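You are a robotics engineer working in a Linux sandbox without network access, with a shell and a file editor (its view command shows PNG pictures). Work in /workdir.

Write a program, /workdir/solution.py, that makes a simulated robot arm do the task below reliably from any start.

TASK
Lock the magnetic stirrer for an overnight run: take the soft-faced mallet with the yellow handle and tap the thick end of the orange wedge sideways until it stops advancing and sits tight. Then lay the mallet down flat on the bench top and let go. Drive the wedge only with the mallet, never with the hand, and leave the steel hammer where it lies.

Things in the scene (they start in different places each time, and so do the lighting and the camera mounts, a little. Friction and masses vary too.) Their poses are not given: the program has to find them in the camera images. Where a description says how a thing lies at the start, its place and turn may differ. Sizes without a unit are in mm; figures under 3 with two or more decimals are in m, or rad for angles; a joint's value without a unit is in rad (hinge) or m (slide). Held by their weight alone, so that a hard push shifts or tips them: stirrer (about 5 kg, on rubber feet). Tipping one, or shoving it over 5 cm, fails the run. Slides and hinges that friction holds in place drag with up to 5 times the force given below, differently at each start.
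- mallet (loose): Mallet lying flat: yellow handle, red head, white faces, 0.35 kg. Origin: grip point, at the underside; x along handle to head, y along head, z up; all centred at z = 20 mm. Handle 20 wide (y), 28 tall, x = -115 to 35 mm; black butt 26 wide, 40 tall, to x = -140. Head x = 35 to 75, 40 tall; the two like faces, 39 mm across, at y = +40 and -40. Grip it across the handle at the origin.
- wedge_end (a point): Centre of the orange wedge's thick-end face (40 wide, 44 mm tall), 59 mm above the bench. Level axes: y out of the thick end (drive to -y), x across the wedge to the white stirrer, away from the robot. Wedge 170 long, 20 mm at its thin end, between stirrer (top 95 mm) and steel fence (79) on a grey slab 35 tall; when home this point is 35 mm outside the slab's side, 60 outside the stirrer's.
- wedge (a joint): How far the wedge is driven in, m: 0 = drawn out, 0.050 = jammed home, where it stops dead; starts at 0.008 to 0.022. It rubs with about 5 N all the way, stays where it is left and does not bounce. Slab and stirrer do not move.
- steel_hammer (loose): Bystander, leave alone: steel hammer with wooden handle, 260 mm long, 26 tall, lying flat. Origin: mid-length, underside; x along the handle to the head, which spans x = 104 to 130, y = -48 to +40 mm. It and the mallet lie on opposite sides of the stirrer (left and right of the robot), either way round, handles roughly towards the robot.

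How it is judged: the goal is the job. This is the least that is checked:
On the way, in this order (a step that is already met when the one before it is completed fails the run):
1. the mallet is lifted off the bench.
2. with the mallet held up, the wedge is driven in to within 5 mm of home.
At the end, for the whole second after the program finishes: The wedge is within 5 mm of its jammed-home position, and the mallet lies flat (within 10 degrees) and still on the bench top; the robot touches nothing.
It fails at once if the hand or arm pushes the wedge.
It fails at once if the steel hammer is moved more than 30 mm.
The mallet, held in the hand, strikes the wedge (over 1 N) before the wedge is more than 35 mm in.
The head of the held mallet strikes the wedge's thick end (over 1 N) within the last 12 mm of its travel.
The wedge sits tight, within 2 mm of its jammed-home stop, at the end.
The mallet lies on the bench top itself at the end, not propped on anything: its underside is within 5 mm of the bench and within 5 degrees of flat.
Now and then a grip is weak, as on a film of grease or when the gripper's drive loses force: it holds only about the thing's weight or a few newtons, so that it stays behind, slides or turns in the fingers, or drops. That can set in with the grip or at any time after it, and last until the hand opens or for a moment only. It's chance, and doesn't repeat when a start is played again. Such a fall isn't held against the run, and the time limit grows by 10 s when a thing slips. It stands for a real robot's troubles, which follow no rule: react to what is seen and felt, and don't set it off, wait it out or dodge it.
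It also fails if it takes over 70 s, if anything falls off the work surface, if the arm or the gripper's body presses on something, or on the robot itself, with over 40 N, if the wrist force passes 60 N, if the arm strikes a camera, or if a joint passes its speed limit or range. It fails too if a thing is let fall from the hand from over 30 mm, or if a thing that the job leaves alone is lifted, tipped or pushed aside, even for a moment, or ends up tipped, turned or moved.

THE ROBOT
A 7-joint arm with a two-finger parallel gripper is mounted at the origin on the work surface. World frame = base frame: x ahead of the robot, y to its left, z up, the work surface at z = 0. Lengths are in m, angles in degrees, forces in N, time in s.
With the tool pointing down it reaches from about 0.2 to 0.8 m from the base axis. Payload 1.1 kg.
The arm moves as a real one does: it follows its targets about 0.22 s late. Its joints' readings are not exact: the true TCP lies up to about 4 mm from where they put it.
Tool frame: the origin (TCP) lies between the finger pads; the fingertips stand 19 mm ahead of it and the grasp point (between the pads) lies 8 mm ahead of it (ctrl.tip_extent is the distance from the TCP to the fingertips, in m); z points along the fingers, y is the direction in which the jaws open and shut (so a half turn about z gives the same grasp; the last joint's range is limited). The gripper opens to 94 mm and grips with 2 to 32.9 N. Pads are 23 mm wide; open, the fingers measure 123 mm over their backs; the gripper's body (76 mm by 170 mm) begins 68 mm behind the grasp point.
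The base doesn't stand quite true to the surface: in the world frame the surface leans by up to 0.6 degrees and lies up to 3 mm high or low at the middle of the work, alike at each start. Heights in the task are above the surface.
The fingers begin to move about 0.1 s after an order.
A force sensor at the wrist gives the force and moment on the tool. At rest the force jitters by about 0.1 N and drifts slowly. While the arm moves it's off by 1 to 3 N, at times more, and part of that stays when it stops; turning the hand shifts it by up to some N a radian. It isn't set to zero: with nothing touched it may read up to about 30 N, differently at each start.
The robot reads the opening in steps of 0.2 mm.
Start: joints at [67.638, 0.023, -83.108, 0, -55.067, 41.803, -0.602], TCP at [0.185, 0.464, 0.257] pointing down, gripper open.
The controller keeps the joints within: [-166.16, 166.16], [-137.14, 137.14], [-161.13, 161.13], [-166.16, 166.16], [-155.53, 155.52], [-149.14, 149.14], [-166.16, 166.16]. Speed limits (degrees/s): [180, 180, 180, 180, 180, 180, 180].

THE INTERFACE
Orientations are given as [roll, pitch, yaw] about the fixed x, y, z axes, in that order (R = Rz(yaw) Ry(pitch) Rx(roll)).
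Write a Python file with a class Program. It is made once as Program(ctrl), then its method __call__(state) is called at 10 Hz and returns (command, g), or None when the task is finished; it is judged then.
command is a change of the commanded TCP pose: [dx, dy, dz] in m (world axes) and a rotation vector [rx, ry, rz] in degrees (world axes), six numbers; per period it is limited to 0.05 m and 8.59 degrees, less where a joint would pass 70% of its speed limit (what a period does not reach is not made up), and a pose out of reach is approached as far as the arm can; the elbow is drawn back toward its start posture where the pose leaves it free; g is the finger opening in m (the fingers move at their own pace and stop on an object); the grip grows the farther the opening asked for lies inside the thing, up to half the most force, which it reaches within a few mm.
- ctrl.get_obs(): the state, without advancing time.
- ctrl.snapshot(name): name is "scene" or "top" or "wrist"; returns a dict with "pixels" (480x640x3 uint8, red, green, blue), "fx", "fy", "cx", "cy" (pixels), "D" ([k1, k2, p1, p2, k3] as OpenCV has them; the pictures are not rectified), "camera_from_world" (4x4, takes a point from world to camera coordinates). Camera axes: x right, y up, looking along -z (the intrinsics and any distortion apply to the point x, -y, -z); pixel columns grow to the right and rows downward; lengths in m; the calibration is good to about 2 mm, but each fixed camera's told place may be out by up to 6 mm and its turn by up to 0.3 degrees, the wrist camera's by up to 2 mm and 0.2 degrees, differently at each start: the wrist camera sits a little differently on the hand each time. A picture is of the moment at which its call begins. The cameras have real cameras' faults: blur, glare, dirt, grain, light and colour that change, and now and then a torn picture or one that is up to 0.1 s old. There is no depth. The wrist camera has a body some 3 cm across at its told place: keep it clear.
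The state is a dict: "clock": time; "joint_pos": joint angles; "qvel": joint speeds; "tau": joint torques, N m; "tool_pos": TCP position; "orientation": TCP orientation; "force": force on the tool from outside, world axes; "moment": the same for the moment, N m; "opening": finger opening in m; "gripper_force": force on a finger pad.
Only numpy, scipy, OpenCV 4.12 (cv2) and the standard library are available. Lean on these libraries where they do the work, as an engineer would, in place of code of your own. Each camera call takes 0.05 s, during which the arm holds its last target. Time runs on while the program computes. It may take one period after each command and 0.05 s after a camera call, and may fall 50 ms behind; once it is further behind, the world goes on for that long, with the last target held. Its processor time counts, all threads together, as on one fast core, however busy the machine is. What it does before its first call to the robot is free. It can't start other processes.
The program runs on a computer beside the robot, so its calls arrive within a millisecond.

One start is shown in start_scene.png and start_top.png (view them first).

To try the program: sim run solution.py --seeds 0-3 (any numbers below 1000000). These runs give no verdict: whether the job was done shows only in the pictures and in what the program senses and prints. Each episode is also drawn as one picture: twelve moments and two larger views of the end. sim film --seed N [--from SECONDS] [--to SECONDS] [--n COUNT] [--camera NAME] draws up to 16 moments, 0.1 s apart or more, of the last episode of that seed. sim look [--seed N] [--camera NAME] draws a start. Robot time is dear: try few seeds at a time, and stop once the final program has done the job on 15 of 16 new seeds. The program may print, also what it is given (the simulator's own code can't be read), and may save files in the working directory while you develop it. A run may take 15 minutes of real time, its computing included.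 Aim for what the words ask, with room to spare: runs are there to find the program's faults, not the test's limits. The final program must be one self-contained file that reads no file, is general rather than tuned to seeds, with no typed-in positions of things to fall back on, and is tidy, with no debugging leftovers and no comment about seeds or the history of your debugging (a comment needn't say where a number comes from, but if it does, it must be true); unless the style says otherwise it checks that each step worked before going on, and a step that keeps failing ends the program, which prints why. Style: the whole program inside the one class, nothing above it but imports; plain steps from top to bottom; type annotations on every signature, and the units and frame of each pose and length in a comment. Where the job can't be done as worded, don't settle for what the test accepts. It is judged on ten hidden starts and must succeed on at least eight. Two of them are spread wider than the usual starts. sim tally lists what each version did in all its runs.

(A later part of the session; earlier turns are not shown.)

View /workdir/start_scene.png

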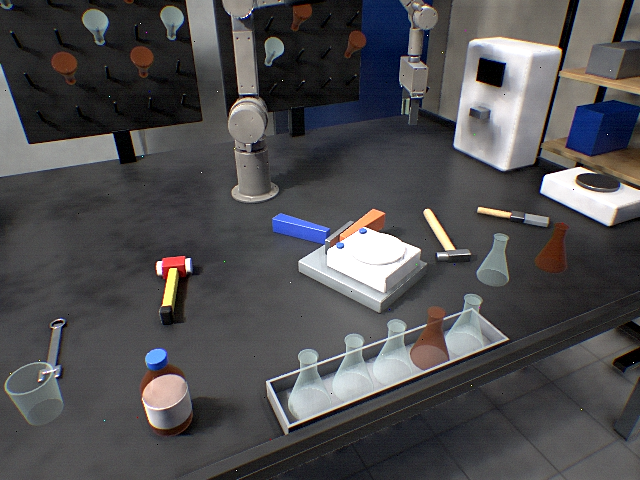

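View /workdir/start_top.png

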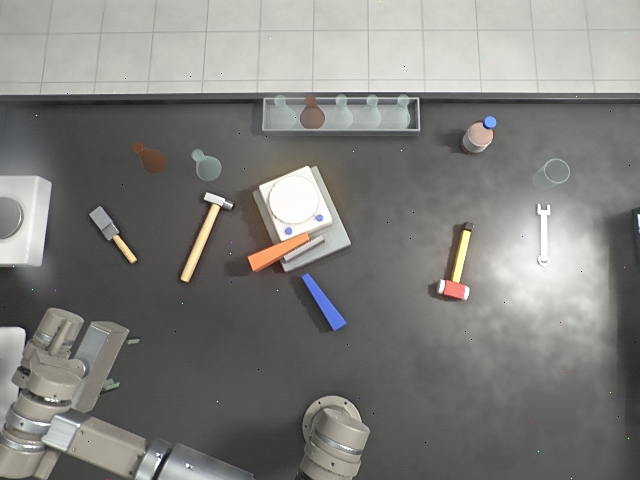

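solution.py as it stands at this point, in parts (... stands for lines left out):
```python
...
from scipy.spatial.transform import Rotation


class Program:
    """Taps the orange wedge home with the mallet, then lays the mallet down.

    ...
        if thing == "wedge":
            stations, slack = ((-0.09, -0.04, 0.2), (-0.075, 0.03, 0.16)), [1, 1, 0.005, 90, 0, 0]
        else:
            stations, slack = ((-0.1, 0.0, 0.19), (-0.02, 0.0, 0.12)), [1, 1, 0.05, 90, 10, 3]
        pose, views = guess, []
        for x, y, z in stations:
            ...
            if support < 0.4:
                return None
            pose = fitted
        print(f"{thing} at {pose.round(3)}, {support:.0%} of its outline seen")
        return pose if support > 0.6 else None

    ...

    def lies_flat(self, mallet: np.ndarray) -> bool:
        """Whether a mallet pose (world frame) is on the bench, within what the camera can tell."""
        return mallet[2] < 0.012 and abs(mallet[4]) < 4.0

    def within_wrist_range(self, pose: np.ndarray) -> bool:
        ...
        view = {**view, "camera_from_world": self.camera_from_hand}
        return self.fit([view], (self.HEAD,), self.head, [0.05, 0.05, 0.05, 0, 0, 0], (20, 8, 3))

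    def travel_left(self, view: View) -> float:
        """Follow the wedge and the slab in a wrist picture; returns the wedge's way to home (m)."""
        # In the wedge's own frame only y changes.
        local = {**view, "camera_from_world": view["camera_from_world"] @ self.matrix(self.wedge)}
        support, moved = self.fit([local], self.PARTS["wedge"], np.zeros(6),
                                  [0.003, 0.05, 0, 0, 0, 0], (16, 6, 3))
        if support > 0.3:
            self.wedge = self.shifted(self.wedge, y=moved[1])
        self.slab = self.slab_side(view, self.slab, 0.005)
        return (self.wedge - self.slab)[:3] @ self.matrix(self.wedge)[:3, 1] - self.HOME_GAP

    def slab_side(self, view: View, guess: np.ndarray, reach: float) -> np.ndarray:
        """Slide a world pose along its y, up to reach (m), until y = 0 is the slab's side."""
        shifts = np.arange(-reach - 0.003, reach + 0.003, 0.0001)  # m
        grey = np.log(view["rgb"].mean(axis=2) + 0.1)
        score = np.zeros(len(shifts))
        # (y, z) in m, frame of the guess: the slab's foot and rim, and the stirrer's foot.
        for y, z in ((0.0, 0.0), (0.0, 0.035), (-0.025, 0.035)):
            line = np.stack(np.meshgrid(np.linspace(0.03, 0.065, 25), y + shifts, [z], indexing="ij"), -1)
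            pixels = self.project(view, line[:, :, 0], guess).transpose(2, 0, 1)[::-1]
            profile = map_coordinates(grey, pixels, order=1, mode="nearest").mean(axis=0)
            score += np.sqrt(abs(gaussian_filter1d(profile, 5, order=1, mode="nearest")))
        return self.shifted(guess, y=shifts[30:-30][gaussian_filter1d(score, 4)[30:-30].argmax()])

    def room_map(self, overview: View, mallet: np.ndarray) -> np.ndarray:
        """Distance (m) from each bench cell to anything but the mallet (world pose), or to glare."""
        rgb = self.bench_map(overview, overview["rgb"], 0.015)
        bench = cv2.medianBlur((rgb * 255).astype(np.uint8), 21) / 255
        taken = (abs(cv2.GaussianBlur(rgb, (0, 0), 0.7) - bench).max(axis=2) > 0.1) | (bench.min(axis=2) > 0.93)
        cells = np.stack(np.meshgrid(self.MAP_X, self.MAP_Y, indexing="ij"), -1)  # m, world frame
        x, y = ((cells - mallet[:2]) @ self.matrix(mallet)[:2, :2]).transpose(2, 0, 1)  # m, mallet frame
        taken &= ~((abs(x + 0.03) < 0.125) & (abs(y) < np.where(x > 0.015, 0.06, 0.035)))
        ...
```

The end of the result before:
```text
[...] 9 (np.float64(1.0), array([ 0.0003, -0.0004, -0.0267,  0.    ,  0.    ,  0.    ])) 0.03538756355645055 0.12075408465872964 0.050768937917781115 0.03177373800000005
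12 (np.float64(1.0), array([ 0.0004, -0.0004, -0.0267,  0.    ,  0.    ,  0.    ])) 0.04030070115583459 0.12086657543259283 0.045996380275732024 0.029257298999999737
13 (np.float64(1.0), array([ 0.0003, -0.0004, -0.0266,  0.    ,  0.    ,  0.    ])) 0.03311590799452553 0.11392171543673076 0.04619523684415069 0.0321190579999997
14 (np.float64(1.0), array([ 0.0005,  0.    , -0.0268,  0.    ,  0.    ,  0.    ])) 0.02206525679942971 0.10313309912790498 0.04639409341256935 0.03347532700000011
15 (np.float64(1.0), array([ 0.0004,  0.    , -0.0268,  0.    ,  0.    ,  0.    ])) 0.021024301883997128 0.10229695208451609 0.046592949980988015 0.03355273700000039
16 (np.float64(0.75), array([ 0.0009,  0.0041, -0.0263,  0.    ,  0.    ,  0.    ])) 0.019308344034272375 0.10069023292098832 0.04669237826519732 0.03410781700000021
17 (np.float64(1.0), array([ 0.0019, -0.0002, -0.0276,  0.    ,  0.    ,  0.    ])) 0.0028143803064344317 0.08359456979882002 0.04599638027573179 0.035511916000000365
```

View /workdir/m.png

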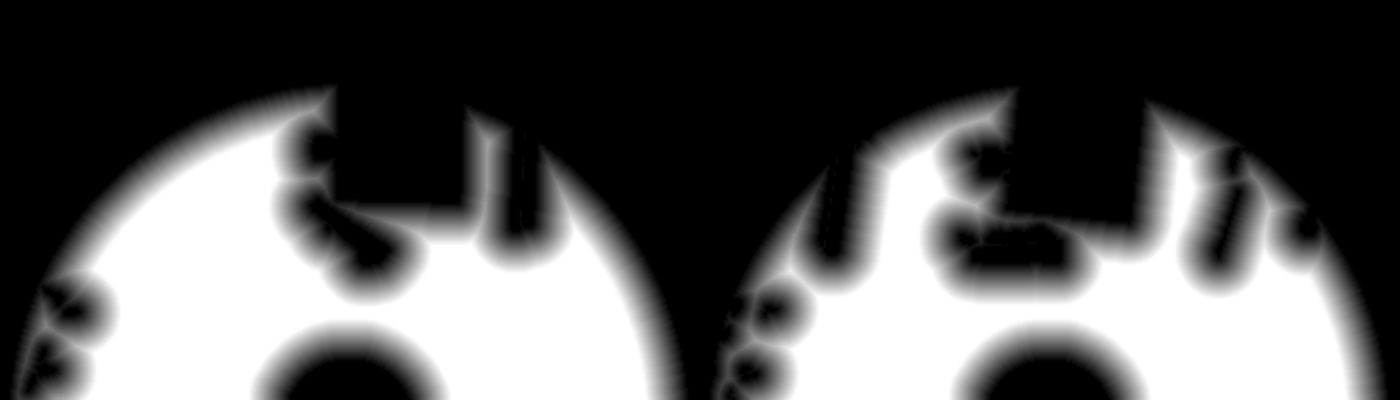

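```bash
cd /workdir; python3 - <<'E'
s=open('solution.py').read()
a=s.index("    def travel_left("); b=s.index("    def room_map(")
s=s[:a]+'''    def travel_left(self, view: View) -> float:
        """Follow the wedge and the slab in a wrist picture; returns the wedge's way to home (m)."""
        orange = view["rgb"][..., 0] - view["rgb"][..., 2]
        end_face = ((0.0, 0.037), (0.0, 0.081))
        self.wedge = self.slide(view, orange, self.wedge, end_face, (-0.012, 0.012), (-0.013, 0.004))
        self.slab = self.slab_side(view, self.slab, 0.004)
        return (self.wedge - self.slab)[:3] @ self.matrix(self.wedge)[:3, 1] - self.HOME_GAP

    def slab_side(self, view: View, guess: np.ndarray, reach: float) -> np.ndarray:
        """A wedge-frame world pose, slid by up to reach (m) so that y = 0 is the slab's side."""
        grey = np.log(view["rgb"].mean(axis=2) + 0.1)
        foot_rim_and_stirrer = ((0.0, 0.0), (0.0, 0.035), (-0.025, 0.035))
        return self.slide(view, grey, guess, foot_rim_and_stirrer, (0.03, 0.065), (-reach, reach))

    def slide(self, view: View, image: np.ndarray, guess: np.ndarray, lines: tuple,
              span: tuple[float, float], limits: tuple[float, float]) -> np.ndarray:
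        """Slide a world pose along its y, within limits, until its lines lie on the image's edges.

        The lines are at (y, z) and run over a span of x, all in m in the frame of the pose.
        """
        shifts = np.arange(limits[0] - 0.003, limits[1] + 0.003, 0.0001)  # m, with 30 spare each end
        score = np.zeros(len(shifts))
        for y, z in lines:
            points = np.stack(np.meshgrid(np.linspace(*span, 25), y + shifts, [z], indexing="ij"), -1)
            pixels = self.project(view, points[:, :, 0], guess).transpose(2, 0, 1)[::-1]
            profile = map_coordinates(image, pixels, order=1, mode="nearest").mean(axis=0)
            score += np.sqrt(abs(gaussian_filter1d(profile, 5, order=1, mode="nearest")))
        return self.shifted(guess, y=shifts[30:-30][gaussian_filter1d(score, 4)[30:-30].argmax()])

'''+s[b:]
s=s.replace("((-0.1, 0.0, 0.19), (-0.02, 0.0, 0.12))","((-0.12, -0.05, 0.19), (-0.05, 0.02, 0.13))")
s=s.replace('''        print(f"{thing} at {pose''','''        print("DBG", pose.round(4))
        if thing == "mallet" and self.lies_flat(pose):
            pose = self.fit(views, self.PARTS[thing], pose * [1, 1, 1, 1, 0, 0], slack[:4] + [0, 0], (4, 3))[1]
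        print(f"{thing} at {pose''')
s=s.replace("abs(mallet[4]) < 4.0","abs(mallet[4]) < 5.0")
s=s.replace('''        print("DBG", pose.round(4))\n''','')
open('solution.py','w').write(s)
E
cat > mkdbg.py <<'E'
import sys
s=open('solution.py').read().replace("class Program:","class Base:")
s+='''
import pickle,os,time
np.set_printoptions(precision=4,suppress=True,linewidth=200)
class Program(Base):
    V=None; verbose=False
    def look(s,camera,frames=1):
        v=Base.look(s,camera,frames)
        if s.V is None: s.V=[]
        s.V.append(dict({k:x for k,x in v.items() if k not in('rgb','clear')},st=s.state,cam=camera,wedge=s.wedge,slab=s.slab,head=s.head)); return v
    def lies_flat(s,m): print('   flat?',m); return Base.lies_flat(s,m)
    def travel_left(s,v):
        r=Base.travel_left(s,v); print(f"   t={s.state['clock']:.1f} wy={s.wedge[1]:.4f} sy={s.slab[1]:.4f} give={s.give*1e3:.1f}",s.head_in_hand(v)[1][:3]-s.head[:3]); return r
    def __call__(s,st):
        r=Base.__call__(s,st)
        if s.verbose: print(round(st['clock'],2),s.target,st['tool_pos'],st['force'].round(1),round(st['opening'],4),round(st['gripper_force'],1))
        if r is None: n=f'd/r{int(time.time()*10)%1000000}.pk'; pickle.dump(s.V,open(n,'wb')); print(n)
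        return r
'''+(open(sys.argv[1]).read() if len(sys.argv)>1 else '')
open('dbg.py','w').write(s)
E
cat > x.py <<'E'
    def tap(s,d):
        s.verbose=len(s.V)in(13,14,15); r=yield from Base.tap(s,d); s.verbose=False; return r
    def lay_down(s,*a):
        s.verbose=True; r=yield from Base.lay_down(s,*a); s.verbose=False; return r
E
python3 mkdbg.py x.py; sim run dbg.py --seeds 0
```

```text
seed 0: stopped at 90.00 s: out of time (90.0 s, 0.49 s of it while the program computed)
  peaks (forces smoothed over 0.04 s; joint_speed as a share of its limit): {'wrist_N': 21.99, 'joint_speed': 0.26}
  printed:
    wedge at [ 0.528  0.062  0.005 -1.466  0.     0.   ], 96% of its outline seen
       flat? [ 0.5538  0.3676  0.0027 31.7871  0.722   2.1221]
    mallet at [ 0.554  0.367  0.003 31.449  0.     0.   ], 92% of its outline seen
       flat? [ 0.5545  0.367   0.003  31.4486  0.      0.    ]
    Poor grip: 16 N on the pads, head 13 mm out of place and 89% seen.
    12.84 [ 0.477   0.1271  0.19   -1.4662  8.      0.    ] [0.4813 0.132  0.1883] [  6.5  -0.1 -11.7] 0.0199 16.5
    13.09 [0.4775 0.1291 0.19   1.3035 6.75   0.    ] [0.4765 0.1277 0.177 ] [  6.7   0.1 -12.8] 0.0199 16.5
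    13.19 [0.4785 0.1335 0.19   7.397  4.     0.    ] [0.4761 0.1275 0.1777] [  7.4   0.4 -12.3] 0.0199 16.4
    13.29 [ 0.4795  0.138   0.19   13.4904  1.25    0.    ] [0.4758 0.1274 0.1818] [  7.2   0.  -13.6] 0.0199 16.5
    13.39 [ 0.48    0.14    0.19   16.2602  0.      0.    ] [0.4793 0.1288 0.1892] [  8.4   0.2 -11.7] 0.0199 16.4
    13.49 [ 0.48    0.14    0.1764 16.2602  0.      0.    ] [0.4796 0.1313 0.1921] [  6.   1. -12.] 0.0199 16.4
    13.59 [ 0.48    0.14    0.1464 16.2602  0.      0.    ] [0.4797 0.1346 0.1925] [  6.7   1.3 -11.9] 0.0199 16.4
    13.69 [ 0.48    0.14    0.1164 16.2602  0.      0.    ] [0.4806 0.1368 0.1887] [  6.4   2.  -10.2] 0.0199 16.4
    13.79 [ 0.48    0.14    0.1028 16.2602  0.      0.    ] [0.4821 0.1381 0.1751] [ 5.9  0.2 -9.9] 0.0199 16.4
    13.89 [ 0.48    0.14    0.1028 16.2602  0.      0.    ] [0.4827 0.1389 0.1545] [  6.5   1.1 -11.5] 0.0199 16.4
    13.99 [ 0.48    0.14    0.1028 16.2602  0.      0.    ] [0.4819 0.1389 0.1322] [  5.6   1.7 -10.7] 0.0199 16.4
    14.09 [ 0.48    0.14    0.1028 16.2602  0.      0.    ] [0.4807 0.1388 0.1167] [  5.6   1.9 -11.7] 0.0199 16.5
    14.19 [ 0.48    0.14    0.0948 16.2602  0.      0.    ] [0.4805 0.1395 0.1096] [  6.4   1.7 -12. ] 0.0199 16.5
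    14.29 [ 0.48    0.14    0.0868 16.2602  0.      0.    ] [0.4809 0.1401 0.1068] [  6.6   1.9 -11.1] 0.0199 16.4
    14.39 [ 0.48    0.14    0.0788 16.2602  0.      0.    ] [0.4813 0.1406 0.1031] [  6.8   1.5 -10.9] 0.0199 16.5
    14.49 [ 0.48    0.14    0.0708 16.2602  0.      0.    ] [0.4809 0.1406 0.0965] [  6.5   2.1 -11. ] 0.0199 16.4
    14.59 [ 0.48    0.14    0.0628 16.2602  0.      0.    ] [0.4804 0.1405 0.0885] [  6.7   1.9 -11.5] 0.0199 16.5
    14.69 [ 0.48    0.14    0.0553 16.2602  0.      0.    ] [0.4802 0.1405 0.0805] [  6.5   1.6 -11.5] 0.0199 16.4
    14.79 [ 0.48    0.14    0.0497 16.2602  0.      0.    ] [0.4802 0.1404 0.0725] [  6.5   1.6 -11. ] 0.0199 16.5
    14.89 [ 0.48    0.14    0.0455 16.2602  0.      0.    ] [0.4802 0.1404 0.0647] [  6.2   1.2 -11.9] 0.0199 16.5
    14.99 [ 0.48    0.14    0.0423 16.2602  0.      0.    ] [0.4801 0.1404 0.0577] [  6.2   1.6 -11.6] 0.0199 16.4
    15.09 [ 0.48    0.14    0.0399 16.2602  0.      0.    ] [0.48   0.1404 0.052 ] [  6.1   2.2 -11.5] 0.0199 16.4
    15.19 [ 0.48    0.14    0.0382 16.2602  0.      0.    ] [0.4801 0.1404 0.0476] [  6.9   1.9 -11.3] 0.0199 16.4
    15.29 [ 0.48    0.14    0.0367 16.2602  0.      0.    ] [0.4802 0.1404 0.0442] [  6.4   2.  -11.7] 0.0199 16.4
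    15.39 [ 0.48    0.14    0.0352 16.2602  0.      0.    ] [0.4802 0.1404 0.0417] [  6.6   1.3 -11.4] 0.0199 16.5
    15.49 [ 0.48    0.14    0.0337 16.2602  0.      0.    ] [0.4803 0.1404 0.0397] [  6.3   1.7 -11.3] 0.0199 16.5
    15.59 [ 0.48    0.14    0.0322 16.2602  0.      0.    ] [0.4808 0.1406 0.0386] [ 5.5  1.2 -6.7] 0.0199 16.5
    15.69 [ 0.48    0.14    0.0307 16.2602  0.      0.    ] [0.4814 0.1407 0.0375] [ 5.8  1.4 -7. ] 0.0199 16.5
    15.79 [ 0.48    0.14    0.0292 16.2602  0.      0.    ] [0.4809 0.1406 0.0355] [ 5.9  1.7 -7. ] 0.0199 16.5
    15.89 [ 0.48    0.14    0.0352 16.2602  0.      0.    ] [0.4808 0.1406 0.0352] [2.1 2.8 7.1] 0.0199 16.5
    15.99 [ 0.48    0.14    0.0352 16.2602  0.      0.    ] [0.4808 0.1406 0.0352] [-0.   2.8 13.2] 0.0199 16.5
    16.09 [ 0.48    0.14    0.0352 16.2602  0.      0.    ] [0.4808 0.1406 0.0352] [ 0.1  2.9 13.5] 0.0199 16.5
    16.19 [ 0.48    0.14    0.0352 16.2602  0.      0.    ] [0.4808 0.1406 0.0352] [ 0.3  3.  13.4] 0.0199 16.5
    16.29 [ 0.48    0.14    0.0352 16.2602  0.      0.    ] [0.4808 0.1406 0.0352] [ 1.   3.2 12.5] 0.0199 16.5
    16.39 [ 0.48    0.14    0.0352 16.2602  0.      0.    ] [0.4806 0.1405 0.0346] [ 5.7  1.6 -8.1] 0.0326 0.0
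    16.49 [ 0.48    0.14    0.0352 16.2602  0.      0.    ] [0.4807 0.1405 0.0346] [ 6.7  1.7 -7.5] 0.0503 0.0
    16.59 [ 0.48    0.14    0.0352 16.2602  0.      0.    ] [0.4807 0.1405 0.0346] [ 6.5  1.6 -7.7] 0.0545 0.0
    16.69 [ 0.48    0.14    0.0404 16.2602  0.      0.    ] [0.4803 0.1404 0.0346] [ 6.3  2.  -7.8] 0.0549 0.0
    16.79 [ 0.48    0.14    0.0528 16.2602  0.      0.    ] [0.4801 0.1404 0.0346] [ 6.5  1.7 -7.9] 0.0551 0.0
    16.89 [ 0.48    0.14    0.0676 16.2602  0.      0.    ] [0.4794 0.1402 0.035 ] [ 7.4  1.7 -7.8] 0.0551 0.0
    16.99 [ 0.48    0.14    0.08   16.2602  0.      0.    ] [0.4764 0.1393 0.0391] [ 6.3  1.4 -8.5] 0.0551 0.0
    17.09 [ 0.48    0.14    0.0852 16.2602  0.      0.    ] [0.4766 0.1394 0.0502] [ 6.7  1.3 -7.4] 0.0551 0.0
       flat? [ 0.4812  0.1413 -0.0007 16.8878  0.8374  2.9078]
    mallet at [ 0.482  0.14   0.    16.507  0.     0.   ], 93% of its outline seen
    Poor grip: 16 N on the pads, head 14 mm out of place and 96% seen.
    24.79 [ 0.4771  0.1274  0.19   -1.4662  8.      0.    ] [0.4801 0.127  0.1893] [  5.7  -0.7 -12.5] 0.0199 16.4
    25.04 [0.4776 0.1293 0.19   1.3035 6.75   0.    ] [0.4781 0.1272 0.1771] [  6.9  -0.1 -13.3] 0.0199 16.4
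    25.14 [0.4786 0.1337 0.19   7.397  4.     0.    ] [0.477  0.1272 0.1771] [  6.3  -0.2 -12.6] 0.0199 16.4
    25.24 [ 0.4796  0.138   0.19   13.4904  1.25    0.    ] [0.4769 0.1271 0.1792] [  7.9  -0.8 -12.8] 0.0199 16.5
    25.34 [ 0.48    0.14    0.19   16.2602  0.      0.    ] [0.4797 0.1289 0.186 ] [  6.5  -0.  -11.4] 0.0199 16.4
    25.44 [ 0.48    0.14    0.1764 16.2602  0.      0.    ] [0.4801 0.1314 0.1894] [  6.5   0.8 -12.2] 0.0199 16.4
    25.54 [ 0.48    0.14    0.1464 16.2602  0.      0.    ] [0.4801 0.1346 0.1901] [  7.    1.  -11.7] 0.0199 16.4
    25.64 [ 0.48    0.14    0.1164 16.2602  0.      0.    ] [0.481  0.1368 0.1863] [  5.9   1.6 -10.4] 0.0199 16.4
    25.74 [ 0.48    0.14    0.1028 16.2602  0.      0.    ] [0.4823 0.138  0.1727] [ 6.   2.  -9.9] 0.0199 16.4
    25.84 [ 0.48    0.14    0.1028 16.2602  0.      0.    ] [0.4828 0.1388 0.1524] [  7.    1.2 -10.6] 0.0199 16.4
    25.94 [ 0.48    0.14    0.1028 16.2602  0.      0.    ] [0.4819 0.1388 0.1303] [  6.9   1.5 -12.3] 0.0199 16.4
    26.04 [ 0.48    0.14    0.1028 16.2602  0.      0.    ] [0.4806 0.1387 0.1152] [  6.    0.7 -12.6] 0.0199 16.4
    26.14 [ 0.48    0.14    0.0948 16.2602  0.      0.    ] [0.4805 0.1394 0.1087] [  7.    1.6 -12.4] 0.0199 16.4
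    26.24 [ 0.48    0.14    0.0868 16.2602  0.      0.    ] [0.4809 0.1401 0.1064] [  6.1   1.7 -11. ] 0.0199 16.5
    26.34 [ 0.48    0.14    0.0788 16.2602  0.      0.    ] [0.4813 0.1406 0.1029] [  6.7   1.3 -11. ] 0.0199 16.5
    26.44 [ 0.48    0.14    0.0708 16.2602  0.      0.    ] [0.4809 0.1406 0.0964] [  6.7   1.1 -11.3] 0.0199 16.4
    26.54 [ 0.48    0.14    0.0628 16.2602  0.      0.    ] [0.4804 0.1405 0.0885] [  6.8   2.1 -11.7] 0.0199 16.5
    26.64 [ 0.48    0.14    0.0553 16.2602  0.      0.    ] [0.4802 0.1405 0.0805] [  6.3   2.4 -11.3] 0.0199 16.5
    26.74 [ 0.48    0.14    0.0497 16.2602  0.      0.    ] [0.4802 0.1404 0.0725] [  6.    1.4 -11.5] 0.0199 16.5
    26.84 [ 0.48    0.14    0.0455 16.2602  0.      0.    ] [0.4802 0.1404 0.0647] [  5.1   1.7 -11.5] 0.0199 16.5
    26.94 [ 0.48    0.14    0.0423 16.2602  0.      0.    ] [0.4801 0.1404 0.0577] [  6.3   2.  -11.4] 0.0199 16.4
    27.04 [ 0.48    0.14    0.0399 16.2602  0.      0.    ] [0.48   0.1404 0.052 ] [  6.2   1.5 -11.1] 0.0199 16.4
    27.14 [ 0.48    0.14    0.0382 16.2602  0.      0.    ] [0.4801 0.1404 0.0476] [  6.7   1.5 -11.6] 0.0199 16.4
    27.24 [ 0.48    0.14    0.0367 16.2602  0.      0.    ] [0.4802 0.1404 0.0442] [  6.5   1.9 -11.6] 0.0199 16.4
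    27.34 [ 0.48    0.14    0.0352 16.2602  0.      0.    ] [0.4802 0.1404 0.0417] [  6.6   2.2 -11.5] 0.0199 16.5
    27.44 [ 0.48    0.14    0.0337 16.2602  0.      0.    ] [0.4802 0.1404 0.0397] [  6.5   1.8 -11.3] 0.0199 16.5
    27.54 [ 0.48    0.14    0.0322 16.2602  0.      0.    ] [0.4803 0.1404 0.038 ] [  6.8   1.8 -11.4] 0.0199 16.5
    27.64 [ 0.48    0.14    0.0307 16.2602  0.      0.    ] [0.4803 0.1404 0.0363] [  6.3   1.9 -11.2] 0.0199 16.4
    27.74 [ 0.48    0.14    0.0292 16.2602  0.      0.    ] [0.4804 0.1404 0.035 ] [ 5.1  1.4 -6.7] 0.0199 16.5
    27.84 [ 0.48    0.14    0.0277 16.2602  0.      0.    ] [0.4814 0.1407 0.0344] [ 5.3  1.6 -6.6] 0.0199 16.5
    27.94 [ 0.48    0.14    0.0262 16.2602  0.      0.    ] [0.4813 0.1407 0.0327] [ 5.6  1.1 -7.1] 0.0199 16.4
    28.04 [ 0.48    0.14    0.0247 16.2602  0.      0.    ] [0.4807 0.1405 0.0306] [ 6.   1.4 -6.7] 0.0199 16.5
    28.14 [ 0.48    0.14    0.0296 16.2602  0.      0.    ] [0.4804 0.1405 0.0296] [3.4 2.4 5.4] 0.0199 16.5
    28.24 [ 0.48    0.14    0.0296 16.2602  0.      0.    ] [0.4804 0.1405 0.0296] [1.7 2.5 9.6] 0.0199 16.5
    28.34 [ 0.48    0.14    0.0296 16.2602  0.      0.    ] [0.4804 0.1405 0.0296] [1.7 2.6 9.6] 0.0199 16.5
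    28.44 [ 0.48    0.14    0.0296 16.2602  0.      0.    ] [0.4804 0.1405 0.0296] [1.7 2.5 9.5] 0.0199 16.5
    28.54 [ 0.48    0.14    0.0296 16.2602  0.      0.    ] [0.4804 0.1405 0.0296] [1.9 2.5 9.4] 0.0199 16.5
    28.64 [ 0.48    0.14    0.0296 16.2602  0.      0.    ] [0.4803 0.1404 0.0291] [ 6.1  1.9 -8.2] 0.0326 0.0
    28.74 [ 0.48    0.14    0.0296 16.2602  0.      0.    ] [0.4803 0.1404 0.0291] [ 6.4  1.9 -7.4] 0.0503 0.0
    28.84 [ 0.48    0.14    0.0296 16.2602  0.      0.    ] [0.4803 0.1404 0.0292] [ 6.6  1.8 -7.7] 0.0545 0.0
    28.94 [ 0.48    0.14    0.0348 16.2602  0.      0.    ] [0.4803 0.1404 0.0291] [ 6.5  2.  -7.6] 0.0549 0.0
    29.04 [ 0.48    0.14    0.0472 16.2602  0.      0.    ] [0.4803 0.1404 0.0292] [ 6.6  2.  -7.5] 0.0551 0.0
    29.14 [ 0.48    0.14    0.062  16.2602  0.      0.    ] [0.4793 0.1401 0.0292] [ 7.2  1.6 -7.9] 0.0551 0.0
    29.24 [ 0.48    0.14    0.0744 16.2602  0.      0.    ] [0.476  0.1392 0.0329] [ 6.   1.  -8.9] 0.0551 0.0
    29.34 [ 0.48    0.14    0.0796 16.2602  0.      0.    ] [0.4766 0.1394 0.0443] [ 6.4  2.4 -7.5] 0.0551 0.0
       flat? [ 0.4797  0.1406  0.0003 16.6577 -0.4176  2.3407]
    mallet at [ 0.48   0.139  0.001 16.528 -0.     0.   ], 92% of its outline seen
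       t=38.2 wy=0.0610 sy=-0.0027 give=2.0 [ 0.0001  0.0001 -0.0001]
       t=39.3 wy=0.0611 sy=-0.0027 give=2.0 [ 0.0003  0.0005 -0.0002]
    tap 1: 12 N, -0.1 mm in, 28.8 mm left
       t=40.5 wy=0.0591 sy=-0.0028 give=5.0 [ 0.0003  0.0006 -0.0003]
    tap 2: 12 N, 1.9 mm in, 26.9 mm left
       t=41.6 wy=0.0540 sy=-0.0027 give=7.1 [ 0.0004  0.0007 -0.0003]
    tap 3: 13 N, 5.2 mm in, 21.7 mm left
       t=42.8 wy=0.0483 sy=-0.0067 give=7.5 [ 0.0004  0.0008 -0.0003]
    tap 4: 12 N, 1.7 mm in, 20.0 mm left
       t=43.9 wy=0.0439 sy=-0.0068 give=9.6 [ 0.0008  0.0036 -0.007 ]
    tap 5: 12 N, 4.3 mm in, 15.7 mm left
       t=45.1 wy=0.0356 sy=-0.0067 give=10.5 [ 0.0005  0.0007 -0.    ]
    tap 6: 12 N, 8.4 mm in, 7.3 mm left
       t=46.3 wy=0.0302 sy=-0.0066 give=9.3 [ 0.0012  0.0035 -0.0068]
    tap 7: 14 N, 5.5 mm in, 1.8 mm left
    Poor grip: 16 N on the pads, head 8 mm out of place and 83% seen.
    46.29 [ 0.4763  0.0976  0.0923 -1.4662  8.      0.    ] [0.4759 0.0955 0.0818] [  7.2  -0.  -12.6] 0.0199 16.3
    46.54 [ 0.4763  0.0976  0.1193 -1.4662  8.      0.    ] [0.4763 0.0971 0.0819] [  6.7   0.2 -12.5] 0.0199 16.3
    46.64 [ 0.4763  0.0976  0.1516 -1.4662  8.      0.    ] [0.4767 0.0973 0.0839] [  7.2   0.1 -13. ] 0.0199 16.3
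    46.74 [ 0.4763  0.0976  0.1787 -1.4662  8.      0.    ] [0.4756 0.0972 0.0946] [  5.3   0.4 -13.4] 0.0199 16.3
    46.84 [ 0.4763  0.0976  0.19   -1.4662  8.      0.    ] [0.4763 0.0974 0.1186] [  6.8   1.  -12.9] 0.0199 16.3
    46.94 [0.4769 0.1042 0.19   1.3035 6.75   0.    ] [0.4784 0.0978 0.1467] [  7.1   1.  -12.6] 0.0199 16.3
    47.04 [0.4782 0.1188 0.19   7.397  4.     0.    ] [0.4793 0.098  0.1693] [  7.   -1.7 -11. ] 0.0199 16.3
    47.14 [ 0.4794  0.1334  0.19   13.4904  1.25    0.    ] [0.479  0.1011 0.1817] [  6.9  -0.9 -10.6] 0.0199 16.3
    47.24 [ 0.48    0.14    0.19   16.2602  0.      0.    ] [0.4792 0.1097 0.1893] [  7.9  -0.1 -12.5] 0.0199 16.3
    47.34 [ 0.48    0.14    0.1764 16.2602  0.      0.    ] [0.4793 0.1206 0.1931] [  7.1   1.2 -12. ] 0.0199 16.3
    47.44 [ 0.48    0.14    0.1464 16.2602  0.      0.    ] [0.4794 0.1315 0.194 ] [  7.    2.  -10.5] 0.0201 16.3
    47.54 [ 0.48    0.14    0.1164 16.2602  0.      0.    ] [0.4803 0.1383 0.1902] [  6.5   2.1 -10.6] 0.0201 16.3
    47.64 [ 0.48    0.14    0.1028 16.2602  0.      0.    ] [0.4819 0.1406 0.176 ] [  6.6   1.4 -10.9] 0.0199 16.3
    47.74 [ 0.48    0.14    0.1028 16.2602  0.      0.    ] [0.4821 0.1417 0.1546] [  7.2   2.7 -11.2] 0.0199 16.3
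    47.84 [ 0.48    0.14    0.1028 16.2602  0.      0.    ] [0.4813 0.1419 0.1321] [  7.1   2.5 -12.6] 0.0199 16.3
    47.94 [ 0.48    0.14    0.1028 16.2602  0.      0.    ] [0.4802 0.1411 0.1165] [  7.6   1.9 -11.9] 0.0199 16.3
    48.04 [ 0.48    0.14    0.0948 16.2602  0.      0.    ] [0.4802 0.1407 0.1094] [  6.8   2.  -11.5] 0.0199 16.3
    48.14 [ 0.48    0.14    0.0868 16.2602  0.      0.    ] [0.4808 0.1407 0.1067] [  6.4   1.8 -11.4] 0.0199 16.3
    48.24 [ 0.48    0.14    0.0788 16.2602  0.      0.    ] [0.4813 0.1408 0.1031] [  6.5   1.4 -11.2] 0.0199 16.3
    48.34 [ 0.48    0.14    0.0708 16.2602  0.      0.    ] [0.4809 0.1406 0.0965] [  7.1   1.9 -11.4] 0.0199 16.3
    48.44 [ 0.48    0.14    0.0628 16.2602  0.      0.    ] [0.4804 0.1405 0.0885] [  6.8   2.4 -11.6] 0.0199 16.3
    48.54 [ 0.48    0.14    0.0553 16.2602  0.      0.    ] [0.4802 0.1404 0.0805] [  5.9   2.  -11. ] 0.0199 16.3
    48.64 [ 0.48    0.14    0.0497 16.2602  0.      0.    ] [0.4802 0.1404 0.0725] [  7.    0.5 -11.4] 0.0199 16.3
    48.74 [ 0.48    0.14    0.0455 16.2602  0.      0.    ] [0.4802 0.1404 0.0647] [  6.6   1.  -11.7] 0.0199 16.3
    48.84 [ 0.48    0.14    0.0423 16.2602  0.      0.    ] [0.4801 0.1403 0.0577] [  6.1   1.5 -11.6] 0.0199 16.3
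    48.94 [ 0.48    0.14    0.0399 16.2602  0.      0.    ] [0.4801 0.1403 0.052 ] [  6.7   1.6 -11.9] 0.0199 16.3
    49.04 [ 0.48    0.14    0.0382 16.2602  0.      0.    ] [0.4801 0.1403 0.0476] [  7.1   1.1 -11. ] 0.0199 16.3
    49.14 [ 0.48    0.14    0.0367 16.2602  0.      0.    ] [0.4802 0.1403 0.0442] [  6.1   2.3 -11.2] 0.0199 16.3
    49.24 [ 0.48    0.14    0.0352 16.2602  0.      0.    ] [0.4802 0.1404 0.0417] [  6.4   2.1 -11.4] 0.0199 16.3
    49.34 [ 0.48    0.14    0.0337 16.2602  0.      0.    ] [0.4803 0.1404 0.0397] [  6.5   2.1 -10.9] 0.0199 16.3
    49.44 [ 0.48    0.14    0.0322 16.2602  0.      0.    ] [0.4803 0.1404 0.038 ] [  6.6   1.5 -11. ] 0.0199 16.3
    49.54 [ 0.48    0.14    0.0307 16.2602  0.      0.    ] [0.4803 0.1404 0.0363] [  6.5   1.7 -11.1] 0.0199 16.3
    49.64 [ 0.48    0.14    0.0292 16.2602  0.      0.    ] [0.4803 0.1404 0.0348] [  6.5   1.9 -11.4] 0.0199 16.3
    49.74 [ 0.48    0.14    0.0277 16.2602  0.      0.    ] [0.4802 0.1404 0.0332] [  6.6   1.6 -11.1] 0.0199 16.3
    49.84 [ 0.48    0.14    0.0262 16.2602  0.      0.    ] [0.4802 0.1404 0.0317] [  6.5   1.7 -11.5] 0.0199 16.3
    49.94 [ 0.48    0.14    0.0247 16.2602  0.      0.    ] [0.4802 0.1404 0.0303] [ 5.4  2.7 -5.4] 0.0201 16.3
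    50.04 [ 0.48    0.14    0.0302 16.2602  0.      0.    ] [0.4803 0.1404 0.0302] [2.5 2.6 3.2] 0.0201 16.4
    50.14 [ 0.48    0.14    0.0302 16.2602  0.      0.    ] [0.4803 0.1404 0.0302] [1.1 2.3 9.3] 0.0199 16.5
    50.24 [ 0.48    0.14    0.0302 16.2602  0.      0.    ] [0.4803 0.1404 0.0302] [1.  2.3 9.2] 0.0199 16.5
    50.34 [ 0.48    0.14    0.0302 16.2602  0.      0.    ] [0.4803 0.1404 0.0302] [1.2 2.4 9.3] 0.0199 16.5
    50.44 [ 0.48    0.14    0.0302 16.2602  0.      0.    ] [0.4803 0.1404 0.0302] [1.2 2.3 9.3] 0.0199 16.5
    50.54 [ 0.48    0.14    0.0302 16.2602  0.      0.    ] [0.4805 0.1404 0.0298] [ 5.7  1.8 -8.4] 0.0326 0.0
    50.64 [ 0.48    0.14    0.0302 16.2602  0.      0.    ] [0.4806 0.1405 0.0299] [ 6.5  2.1 -7.5] 0.0503 0.0
    50.74 [ 0.48    0.14    0.0302 16.2602  0.      0.    ] [0.4806 0.1405 0.0299] [ 6.7  2.  -7.4] 0.0545 0.0
    50.84 [ 0.48    0.14    0.0354 16.2602  0.      0.    ] [0.4806 0.1405 0.0299] [ 6.2  1.9 -7.6] 0.0549 0.0
    50.94 [ 0.48    0.14    0.0478 16.2602  0.      0.    ] [0.4806 0.1405 0.0299] [ 6.5  1.9 -7.5] 0.0551 0.0
    51.04 [ 0.48    0.14    0.0626 16.2602  0.      0.    ] [0.4797 0.1402 0.0301] [ 6.7  1.8 -8.1] 0.0551 0.0
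    51.14 [ 0.48    0.14    0.075  16.2602  0.      0.    ] [0.4766 0.1393 0.0342] [ 5.8  2.2 -8.5] 0.0551 0.0
    51.24 [ 0.48    0.14    0.0802 16.2602  0.      0.    ] [0.4769 0.1394 0.0454] [ 6.2  2.  -7.5] 0.0551 0.0
       flat? [ 0.4802  0.1411  0.0007 17.3914  0.325   2.8996]
    mallet at [ 0.481  0.14   0.002 17.065  0.     0.   ], 88% of its outline seen
       t=60.1 wy=0.0304 sy=-0.0067 give=9.3 [ 0.0001  0.0001 -0.0002]
       t=61.2 wy=0.0326 sy=-0.0065 give=9.3 [ 0.0011  0.0006 -0.0002]
    tap 1: 19 N, -2.0 mm in, 4.1 mm left
       t=62.4 wy=0.0324 sy=-0.0066 give=11.8 [ 0.002   0.0001 -0.0007]
    tap 2: 19 N, 0.1 mm in, 4.0 mm left
       t=63.5 wy=0.0325 sy=-0.0067 give=12.0 [ 0.0029  0.0001 -0.001 ]
    tap 3: 18 N, -0.2 mm in, 4.2 mm left
       t=64.7 wy=0.0324 sy=-0.0066 give=12.0 [ 0.0047  0.0035 -0.0104]
    tap 4: 18 N, 0.2 mm in, 4.0 mm left
    Poor grip: 16 N on the pads, head 11 mm out of place and 89% seen.
    64.69 [ 0.4761  0.0944  0.0927 -1.4662  8.      0.    ] [0.4762 0.0916 0.0823] [  7.2   0.4 -11.9] 0.0199 16.4
    64.94 [ 0.4761  0.0944  0.1196 -1.4662  8.      0.    ] [0.4762 0.0939 0.0823] [  7.    0.3 -12.3] 0.0199 16.4
    65.04 [ 0.4761  0.0944  0.1518 -1.4662  8.      0.    ] [0.4766 0.0943 0.0844] [  7.1   0.2 -12.9] 0.0199 16.4
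    65.14 [ 0.4761  0.0944  0.1787 -1.4662  8.      0.    ] [0.4753 0.0943 0.095 ] [  6.2  -0.9 -13.7] 0.0199 16.4
    65.24 [ 0.4761  0.0944  0.19   -1.4662  8.      0.    ] [0.476  0.0945 0.1189] [  6.3  -0.4 -12.8] 0.0199 16.4
    65.34 [0.4767 0.1015 0.19   1.3035 6.75   0.    ] [0.4782 0.0949 0.147 ] [  7.   -0.2 -10.3] 0.0199 16.4
    65.44 [0.478  0.1172 0.19   7.397  4.     0.    ] [0.4791 0.0952 0.1695] [  7.7  -0.7 -12. ] 0.0199 16.4
    65.54 [ 0.4794  0.1329  0.19   13.4904  1.25    0.    ] [0.4787 0.0984 0.1818] [  8.3  -1.3 -10.2] 0.0199 16.4
    65.64 [ 0.48    0.14    0.19   16.2602  0.      0.    ] [0.4789 0.1075 0.1893] [  7.7  -0.4 -10.4] 0.0199 16.4
    65.74 [ 0.48    0.14    0.1764 16.2602  0.      0.    ] [0.4792 0.1193 0.1931] [  6.7   0.6 -11.4] 0.0199 16.4
    65.84 [ 0.48    0.14    0.1464 16.2602  0.      0.    ] [0.4793 0.131  0.194 ] [  7.2   2.3 -10.2] 0.0199 16.4
    65.94 [ 0.48    0.14    0.1164 16.2602  0.      0.    ] [0.4803 0.1382 0.1902] [ 6.1  2.7 -9.6] 0.0199 16.4
    66.04 [ 0.48    0.14    0.1028 16.2602  0.      0.    ] [0.4818 0.1406 0.176 ] [  6.7   1.  -10.6] 0.0199 16.4
    66.14 [ 0.48    0.14    0.1028 16.2602  0.      0.    ] [0.482  0.1417 0.1545] [  6.6   2.3 -12.1] 0.0199 16.4
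    66.24 [ 0.48    0.14    0.1028 16.2602  0.      0.    ] [0.4812 0.142  0.1319] [  6.    1.1 -12.1] 0.0199 16.4
    66.34 [ 0.48    0.14    0.1028 16.2602  0.      0.    ] [0.4801 0.1411 0.1164] [  6.8   2.8 -12.5] 0.0199 16.4
    66.44 [ 0.48    0.14    0.0948 16.2602  0.      0.    ] [0.4802 0.1407 0.1094] [  6.5   1.8 -11.8] 0.0199 16.4
    66.54 [ 0.48    0.14    0.0868 16.2602  0.      0.    ] [0.4808 0.1407 0.1067] [  6.6   1.8 -11.1] 0.0199 16.4
    66.64 [ 0.48    0.14    0.0788 16.2602  0.      0.    ] [0.4813 0.1408 0.1031] [  6.9   1.9 -10.6] 0.0199 16.4
    66.74 [ 0.48    0.14    0.0708 16.2602  0.      0.    ] [0.4809 0.1406 0.0965] [  6.6   1.4 -10.8] 0.0199 16.4
    66.84 [ 0.48    0.14    0.0628 16.2602  0.      0.    ] [0.4804 0.1405 0.0885] [  6.5   2.1 -11.5] 0.0199 16.4
    66.94 [ 0.48    0.14    0.0553 16.2602  0.      0.    ] [0.4803 0.1404 0.0805] [  6.6   2.5 -11.1] 0.0199 16.4
    67.04 [ 0.48    0.14    0.0497 16.2602  0.      0.    ] [0.4802 0.1404 0.0725] [  6.7   1.8 -11.5] 0.0199 16.4
    67.14 [ 0.48    0.14    0.0455 16.2602  0.      0.    ] [0.4802 0.1403 0.0647] [  7.2   2.  -11.4] 0.0199 16.4
    67.24 [ 0.48    0.14    0.0423 16.2602  0.      0.    ] [0.4801 0.1403 0.0577] [  6.8   1.9 -10.9] 0.0199 16.4
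    67.34 [ 0.48    0.14    0.0399 16.2602  0.      0.    ] [0.4801 0.1403 0.052 ] [  6.4   1.9 -11.4] 0.0199 16.4
    67.44 [ 0.48    0.14    0.0382 16.2602  0.      0.    ] [0.4801 0.1403 0.0476] [  6.5   1.9 -11.3] 0.0199 16.4
    67.54 [ 0.48    0.14    0.0367 16.2602  0.      0.    ] [0.4802 0.1403 0.0442] [  6.3   1.8 -11.6] 0.0199 16.4
    67.64 [ 0.48    0.14    0.0352 16.2602  0.      0.    ] [0.4802 0.1403 0.0417] [  6.6   1.8 -11.2] 0.0199 16.4
    67.74 [ 0.48    0.14    0.0337 16.2602  0.      0.    ] [0.4803 0.1403 0.0397] [  6.7   1.7 -11.2] 0.0199 16.4
    67.84 [ 0.48    0.14    0.0322 16.2602  0.      0.    ] [0.4803 0.1403 0.0379] [  6.8   1.9 -11.1] 0.0199 16.4
    67.94 [ 0.48    0.14    0.0307 16.2602  0.      0.    ] [0.4803 0.1403 0.0363] [  6.5   1.4 -11.1] 0.0199 16.4
    68.04 [ 0.48    0.14    0.0292 16.2602  0.      0.    ] [0.4803 0.1403 0.0348] [  6.6   1.9 -11.2] 0.0199 16.4
    68.14 [ 0.48    0.14    0.0277 16.2602  0.      0.    ] [0.4802 0.1403 0.0332] [  6.3   1.6 -10.6] 0.0199 16.4
    68.24 [ 0.48    0.14    0.0262 16.2602  0.      0.    ] [0.481  0.1406 0.0325] [ 5.3  1.6 -6.9] 0.0199 16.5
    68.34 [ 0.48    0.14    0.0247 16.2602  0.      0.    ] [0.4816 0.1407 0.0315] [ 5.4  1.6 -7. ] 0.0199 16.5
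    68.44 [ 0.48    0.14    0.0305 16.2602  0.      0.    ] [0.4813 0.1407 0.0305] [3.1 2.6 6.9] 0.0199 16.5
    68.54 [ 0.48    0.14    0.0305 16.2602  0.      0.    ] [0.4813 0.1407 0.0305] [2.2 2.5 7.6] 0.0199 16.5
    68.64 [ 0.48    0.14    0.0305 16.2602  0.      0.    ] [0.4813 0.1407 0.0305] [2.2 2.6 7.5] 0.0199 16.5
    68.74 [ 0.48    0.14    0.0305 16.2602  0.      0.    ] [0.4813 0.1407 0.0305] [2.3 2.5 7.7] 0.0199 16.5
    68.84 [ 0.48    0.14    0.0305 16.2602  0.      0.    ] [0.4813 0.1407 0.0305] [2.1 2.5 7.7] 0.0199 16.5
    68.94 [ 0.48    0.14    0.0305 16.2602  0.      0.    ] [0.4811 0.1406 0.0301] [ 6.2  1.9 -8. ] 0.0326 0.0
    69.04 [ 0.48    0.14    0.0305 16.2602  0.      0.    ] [0.4812 0.1406 0.0301] [ 6.4  2.1 -7.5] 0.0503 0.0
    69.14 [ 0.48    0.14    0.0305 16.2602  0.      0.    ] [0.4809 0.1405 0.0301] [ 6.5  1.8 -7.4] 0.0545 0.0
    69.24 [ 0.48    0.14    0.0357 16.2602  0.      0.    ] [0.4807 0.1405 0.0301] [ 6.4  1.9 -7.6] 0.0549 0.0
    69.34 [ 0.48    0.14    0.0481 16.2602  0.      0.    ] [0.4806 0.1404 0.0301] [ 6.5  1.9 -7.4] 0.0551 0.0
    69.44 [ 0.48    0.14    0.0629 16.2602  0.      0.    ] [0.4788 0.1399 0.0303] [ 7.1  2.  -8. ] 0.0551 0.0
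    69.54 [ 0.48    0.14    0.0753 16.2602  0.      0.    ] [0.4759 0.1391 0.0342] [ 6.2  1.9 -8.6] 0.0551 0.0
    69.64 [ 0.48    0.14    0.0805 16.2602  0.      0.    ] [0.4761 0.1392 0.0453] [ 6.8  1.5 -7.3] 0.0551 0.0
       flat? [ 0.4849  0.1428 -0.0035 17.09    1.7111  3.2691]
    mallet at [ 0.486  0.142 -0.003 16.49   0.     0.   ], 91% of its outline seen
    Poor grip: 16 N on the pads, head 9 mm out of place and 100% seen.
    77.44 [ 0.4773  0.0938  0.19   -1.4662  8.      0.    ] [0.4805 0.0972 0.1903] [  7.3  -0.4 -12.2] 0.0199 16.4
    77.69 [0.4777 0.101  0.19   1.3035 6.75   0.    ] [0.4799 0.0944 0.1816] [  6.8   0.3 -12.1] 0.0199 16.4
    77.79 [0.4786 0.1169 0.19   7.397  4.     0.    ] [0.478  0.0942 0.1816] [  6.7  -0.2 -12.2] 0.0199 16.4
    77.89 [ 0.4796  0.1328  0.19   13.4904  1.25    0.    ] [0.4765 0.0943 0.182 ] [  7.   -1.8 -13.3] 0.0199 16.4
    77.99 [ 0.48    0.14    0.19   16.2602  0.      0.    ] [0.4782 0.1024 0.1866] [  7.1   0.3 -11.1] 0.0199 16.4
    78.09 [ 0.48    0.14    0.1764 16.2602  0.      0.    ] [0.4786 0.1143 0.1889] [  6.    1.6 -10.8] 0.0199 16.4
    78.19 [ 0.48    0.14    0.1464 16.2602  0.      0.    ] [0.4787 0.1261 0.1894] [  6.    1.8 -11.4] 0.0199 16.4
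    78.29 [ 0.48    0.14    0.1164 16.2602  0.      0.    ] [0.4796 0.1335 0.1855] [  5.8   2.2 -10.4] 0.0199 16.4
    78.39 [ 0.48    0.14    0.1028 16.2602  0.      0.    ] [0.4812 0.137  0.1721] [ 7.3  1.7 -9.9] 0.0199 16.4
    78.49 [ 0.48    0.14    0.1028 16.2602  0.      0.    ] [0.4815 0.1389 0.1517] [  6.3   1.  -10.6] 0.0199 16.4
    78.59 [ 0.48    0.14    0.1028 16.2602  0.      0.    ] [0.4806 0.1392 0.1295] [  5.8   1.  -11.2] 0.0199 16.4
    78.69 [ 0.48    0.14    0.1028 16.2602  0.      0.    ] [0.4796 0.1392 0.1147] [  6.8   2.6 -12.1] 0.0199 16.4
    78.79 [ 0.48    0.14    0.0948 16.2602  0.      0.    ] [0.48   0.1397 0.1085] [  6.9   2.1 -11.3] 0.0199 16.4
    78.89 [ 0.48    0.14    0.0868 16.2602  0.      0.    ] [0.4806 0.1402 0.1063] [  6.8   2.  -10.7] 0.0199 16.4
    78.99 [ 0.48    0.14    0.0788 16.2602  0.      0.    ] [0.4812 0.1406 0.1029] [  6.7   2.1 -10.3] 0.0199 16.4
    79.09 [ 0.48    0.14    0.0708 16.2602  0.      0.    ] [0.4809 0.1406 0.0963] [  6.6   2.3 -11.4] 0.0199 16.4
    79.19 [ 0.48    0.14    0.0628 16.2602  0.      0.    ] [0.4804 0.1405 0.0884] [  6.3   2.4 -11.3] 0.0199 16.4
    79.29 [ 0.48    0.14    0.0553 16.2602  0.      0.    ] [0.4802 0.1404 0.0804] [  7.    1.8 -11.2] 0.0199 16.4
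    79.39 [ 0.48    0.14    0.0497 16.2602  0.      0.    ] [0.4802 0.1404 0.0725] [  7.1   0.9 -11.4] 0.0199 16.4
    79.49 [ 0.48    0.14    0.0455 16.2602  0.      0.    ] [0.4802 0.1404 0.0647] [  6.1   2.2 -10.7] 0.0199 16.4
    79.59 [ 0.48    0.14    0.0423 16.2602  0.      0.    ] [0.4801 0.1404 0.0577] [  6.5   2.  -11.4] 0.0199 16.4
    79.69 [ 0.48    0.14    0.0399 16.2602  0.      0.    ] [0.4801 0.1403 0.052 ] [  6.7   1.9 -11.7] 0.0199 16.4
    79.79 [ 0.48    0.14    0.0382 16.2602  0.      0.    ] [0.4801 0.1404 0.0476] [  6.1   1.4 -10.8] 0.0199 16.4
    79.89 [ 0.48    0.14    0.0367 16.2602  0.      0.    ] [0.4802 0.1404 0.0442] [  6.6   2.5 -11.2] 0.0199 16.4
    79.99 [ 0.48    0.14    0.0352 16.2602  0.      0.    ] [0.4802 0.1404 0.0417] [  6.6   1.8 -11.2] 0.0199 16.4
    80.09 [ 0.48    0.14    0.0337 16.2602  0.      0.    ] [0.4802 0.1404 0.0397] [  6.6   1.6 -11.3] 0.0199 16.4
    80.19 [ 0.48    0.14    0.0322 16.2602  0.      0.    ] [0.4803 0.1404 0.038 ] [  6.2   1.7 -11.4] 0.0199 16.4
    80.29 [ 0.48    0.14    0.0307 16.2602  0.      0.    ] [0.4803 0.1404 0.0363] [  6.8   2.2 -11. ] 0.0199 16.4
    80.39 [ 0.48    0.14    0.0292 16.2602  0.      0.    ] [0.4802 0.1404 0.0348] [  6.6   2.  -11. ] 0.0199 16.4
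    80.49 [ 0.48    0.14    0.0277 16.2602  0.      0.    ] [0.4802 0.1404 0.0332] [  6.7   1.7 -11.1] 0.0199 16.4
    80.59 [ 0.48    0.14    0.0262 16.2602  0.      0.    ] [0.4802 0.1404 0.0317] [  6.4   1.9 -11.3] 0.0199 16.4
    80.69 [ 0.48    0.14    0.0247 16.2602  0.      0.    ] [0.4802 0.1404 0.0302] [  6.7   1.8 -11.1] 0.0199 16.4
    80.79 [ 0.48    0.14    0.0232 16.2602  0.      0.    ] [0.4802 0.1404 0.0287] [  6.8   1.8 -11.4] 0.0199 16.4
    80.89 [ 0.48    0.14    0.0217 16.2602  0.      0.    ] [0.4802 0.1404 0.0272] [  6.6   1.8 -10.8] 0.0199 16.4
    80.99 [ 0.48    0.14    0.0202 16.2602  0.      0.    ] [0.4802 0.1404 0.0258] [ 4.5  1.8 -3.2] 0.0199 16.4
    81.09 [ 0.48    0.14    0.0258 16.2602  0.      0.    ] [0.4802 0.1404 0.0258] [2.2 1.4 4.9] 0.0199 16.4
    81.19 [ 0.48    0.14    0.0258 16.2602  0.      0.    ] [0.4802 0.1404 0.0258] [ 1.2  1.1 11. ] 0.0199 16.4
    81.29 [ 0.48    0.14    0.0258 16.2602  0.      0.    ] [0.4802 0.1404 0.0258] [ 1.1  1.1 11. ] 0.0199 16.4
    81.39 [ 0.48    0.14    0.0258 16.2602  0.      0.    ] [0.4802 0.1404 0.0258] [ 1.2  1.1 11. ] 0.0199 16.4
    81.49 [ 0.48    0.14    0.0258 16.2602  0.      0.    ] [0.4802 0.1404 0.0258] [ 1.1  1.1 11.1] 0.0199 16.4
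    81.59 [ 0.48    0.14    0.0258 16.2602  0.      0.    ] [0.4804 0.1404 0.0254] [ 5.8  1.7 -8. ] 0.0326 0.0
    81.69 [ 0.48    0.14    0.0258 16.2602  0.      0.    ] [0.4806 0.1405 0.0255] [ 6.6  2.  -7.1] 0.0503 0.0
    81.79 [ 0.48    0.14    0.0258 16.2602  0.      0.    ] [0.4805 0.1405 0.0255] [ 6.4  1.9 -7.3] 0.0545 0.0
    81.89 [ 0.48    0.14    0.031  16.2602  0.      0.    ] [0.4805 0.1405 0.0254] [ 6.5  1.7 -7.6] 0.0549 0.0
    81.99 [ 0.48    0.14    0.0434 16.2602  0.      0.    ] [0.4806 0.1405 0.0255] [ 6.5  1.9 -7.3] 0.0551 0.0
    82.09 [ 0.48    0.14    0.0582 16.2602  0.      0.    ] [0.4796 0.1402 0.0257] [ 6.7  1.5 -8.2] 0.0551 0.0
    82.19 [ 0.48    0.14    0.0706 16.2602  0.      0.    ] [0.4765 0.1393 0.0297] [ 6.2  1.8 -8.6] 0.0551 0.0
    82.29 [ 0.48    0.14    0.0758 16.2602  0.      0.    ] [0.477  0.1395 0.0411] [ 7.2  2.6 -7.5] 0.0551 0.0
       flat? [ 0.4786  0.1404 -0.0001 16.6502  0.4589  2.8199]
    mallet at [ 0.479  0.139  0.001 16.317  0.     0.   ], 89% of its outline seen
seed 0 drawn, picture: /workdir/pics/film_4_0.png
1 run
```

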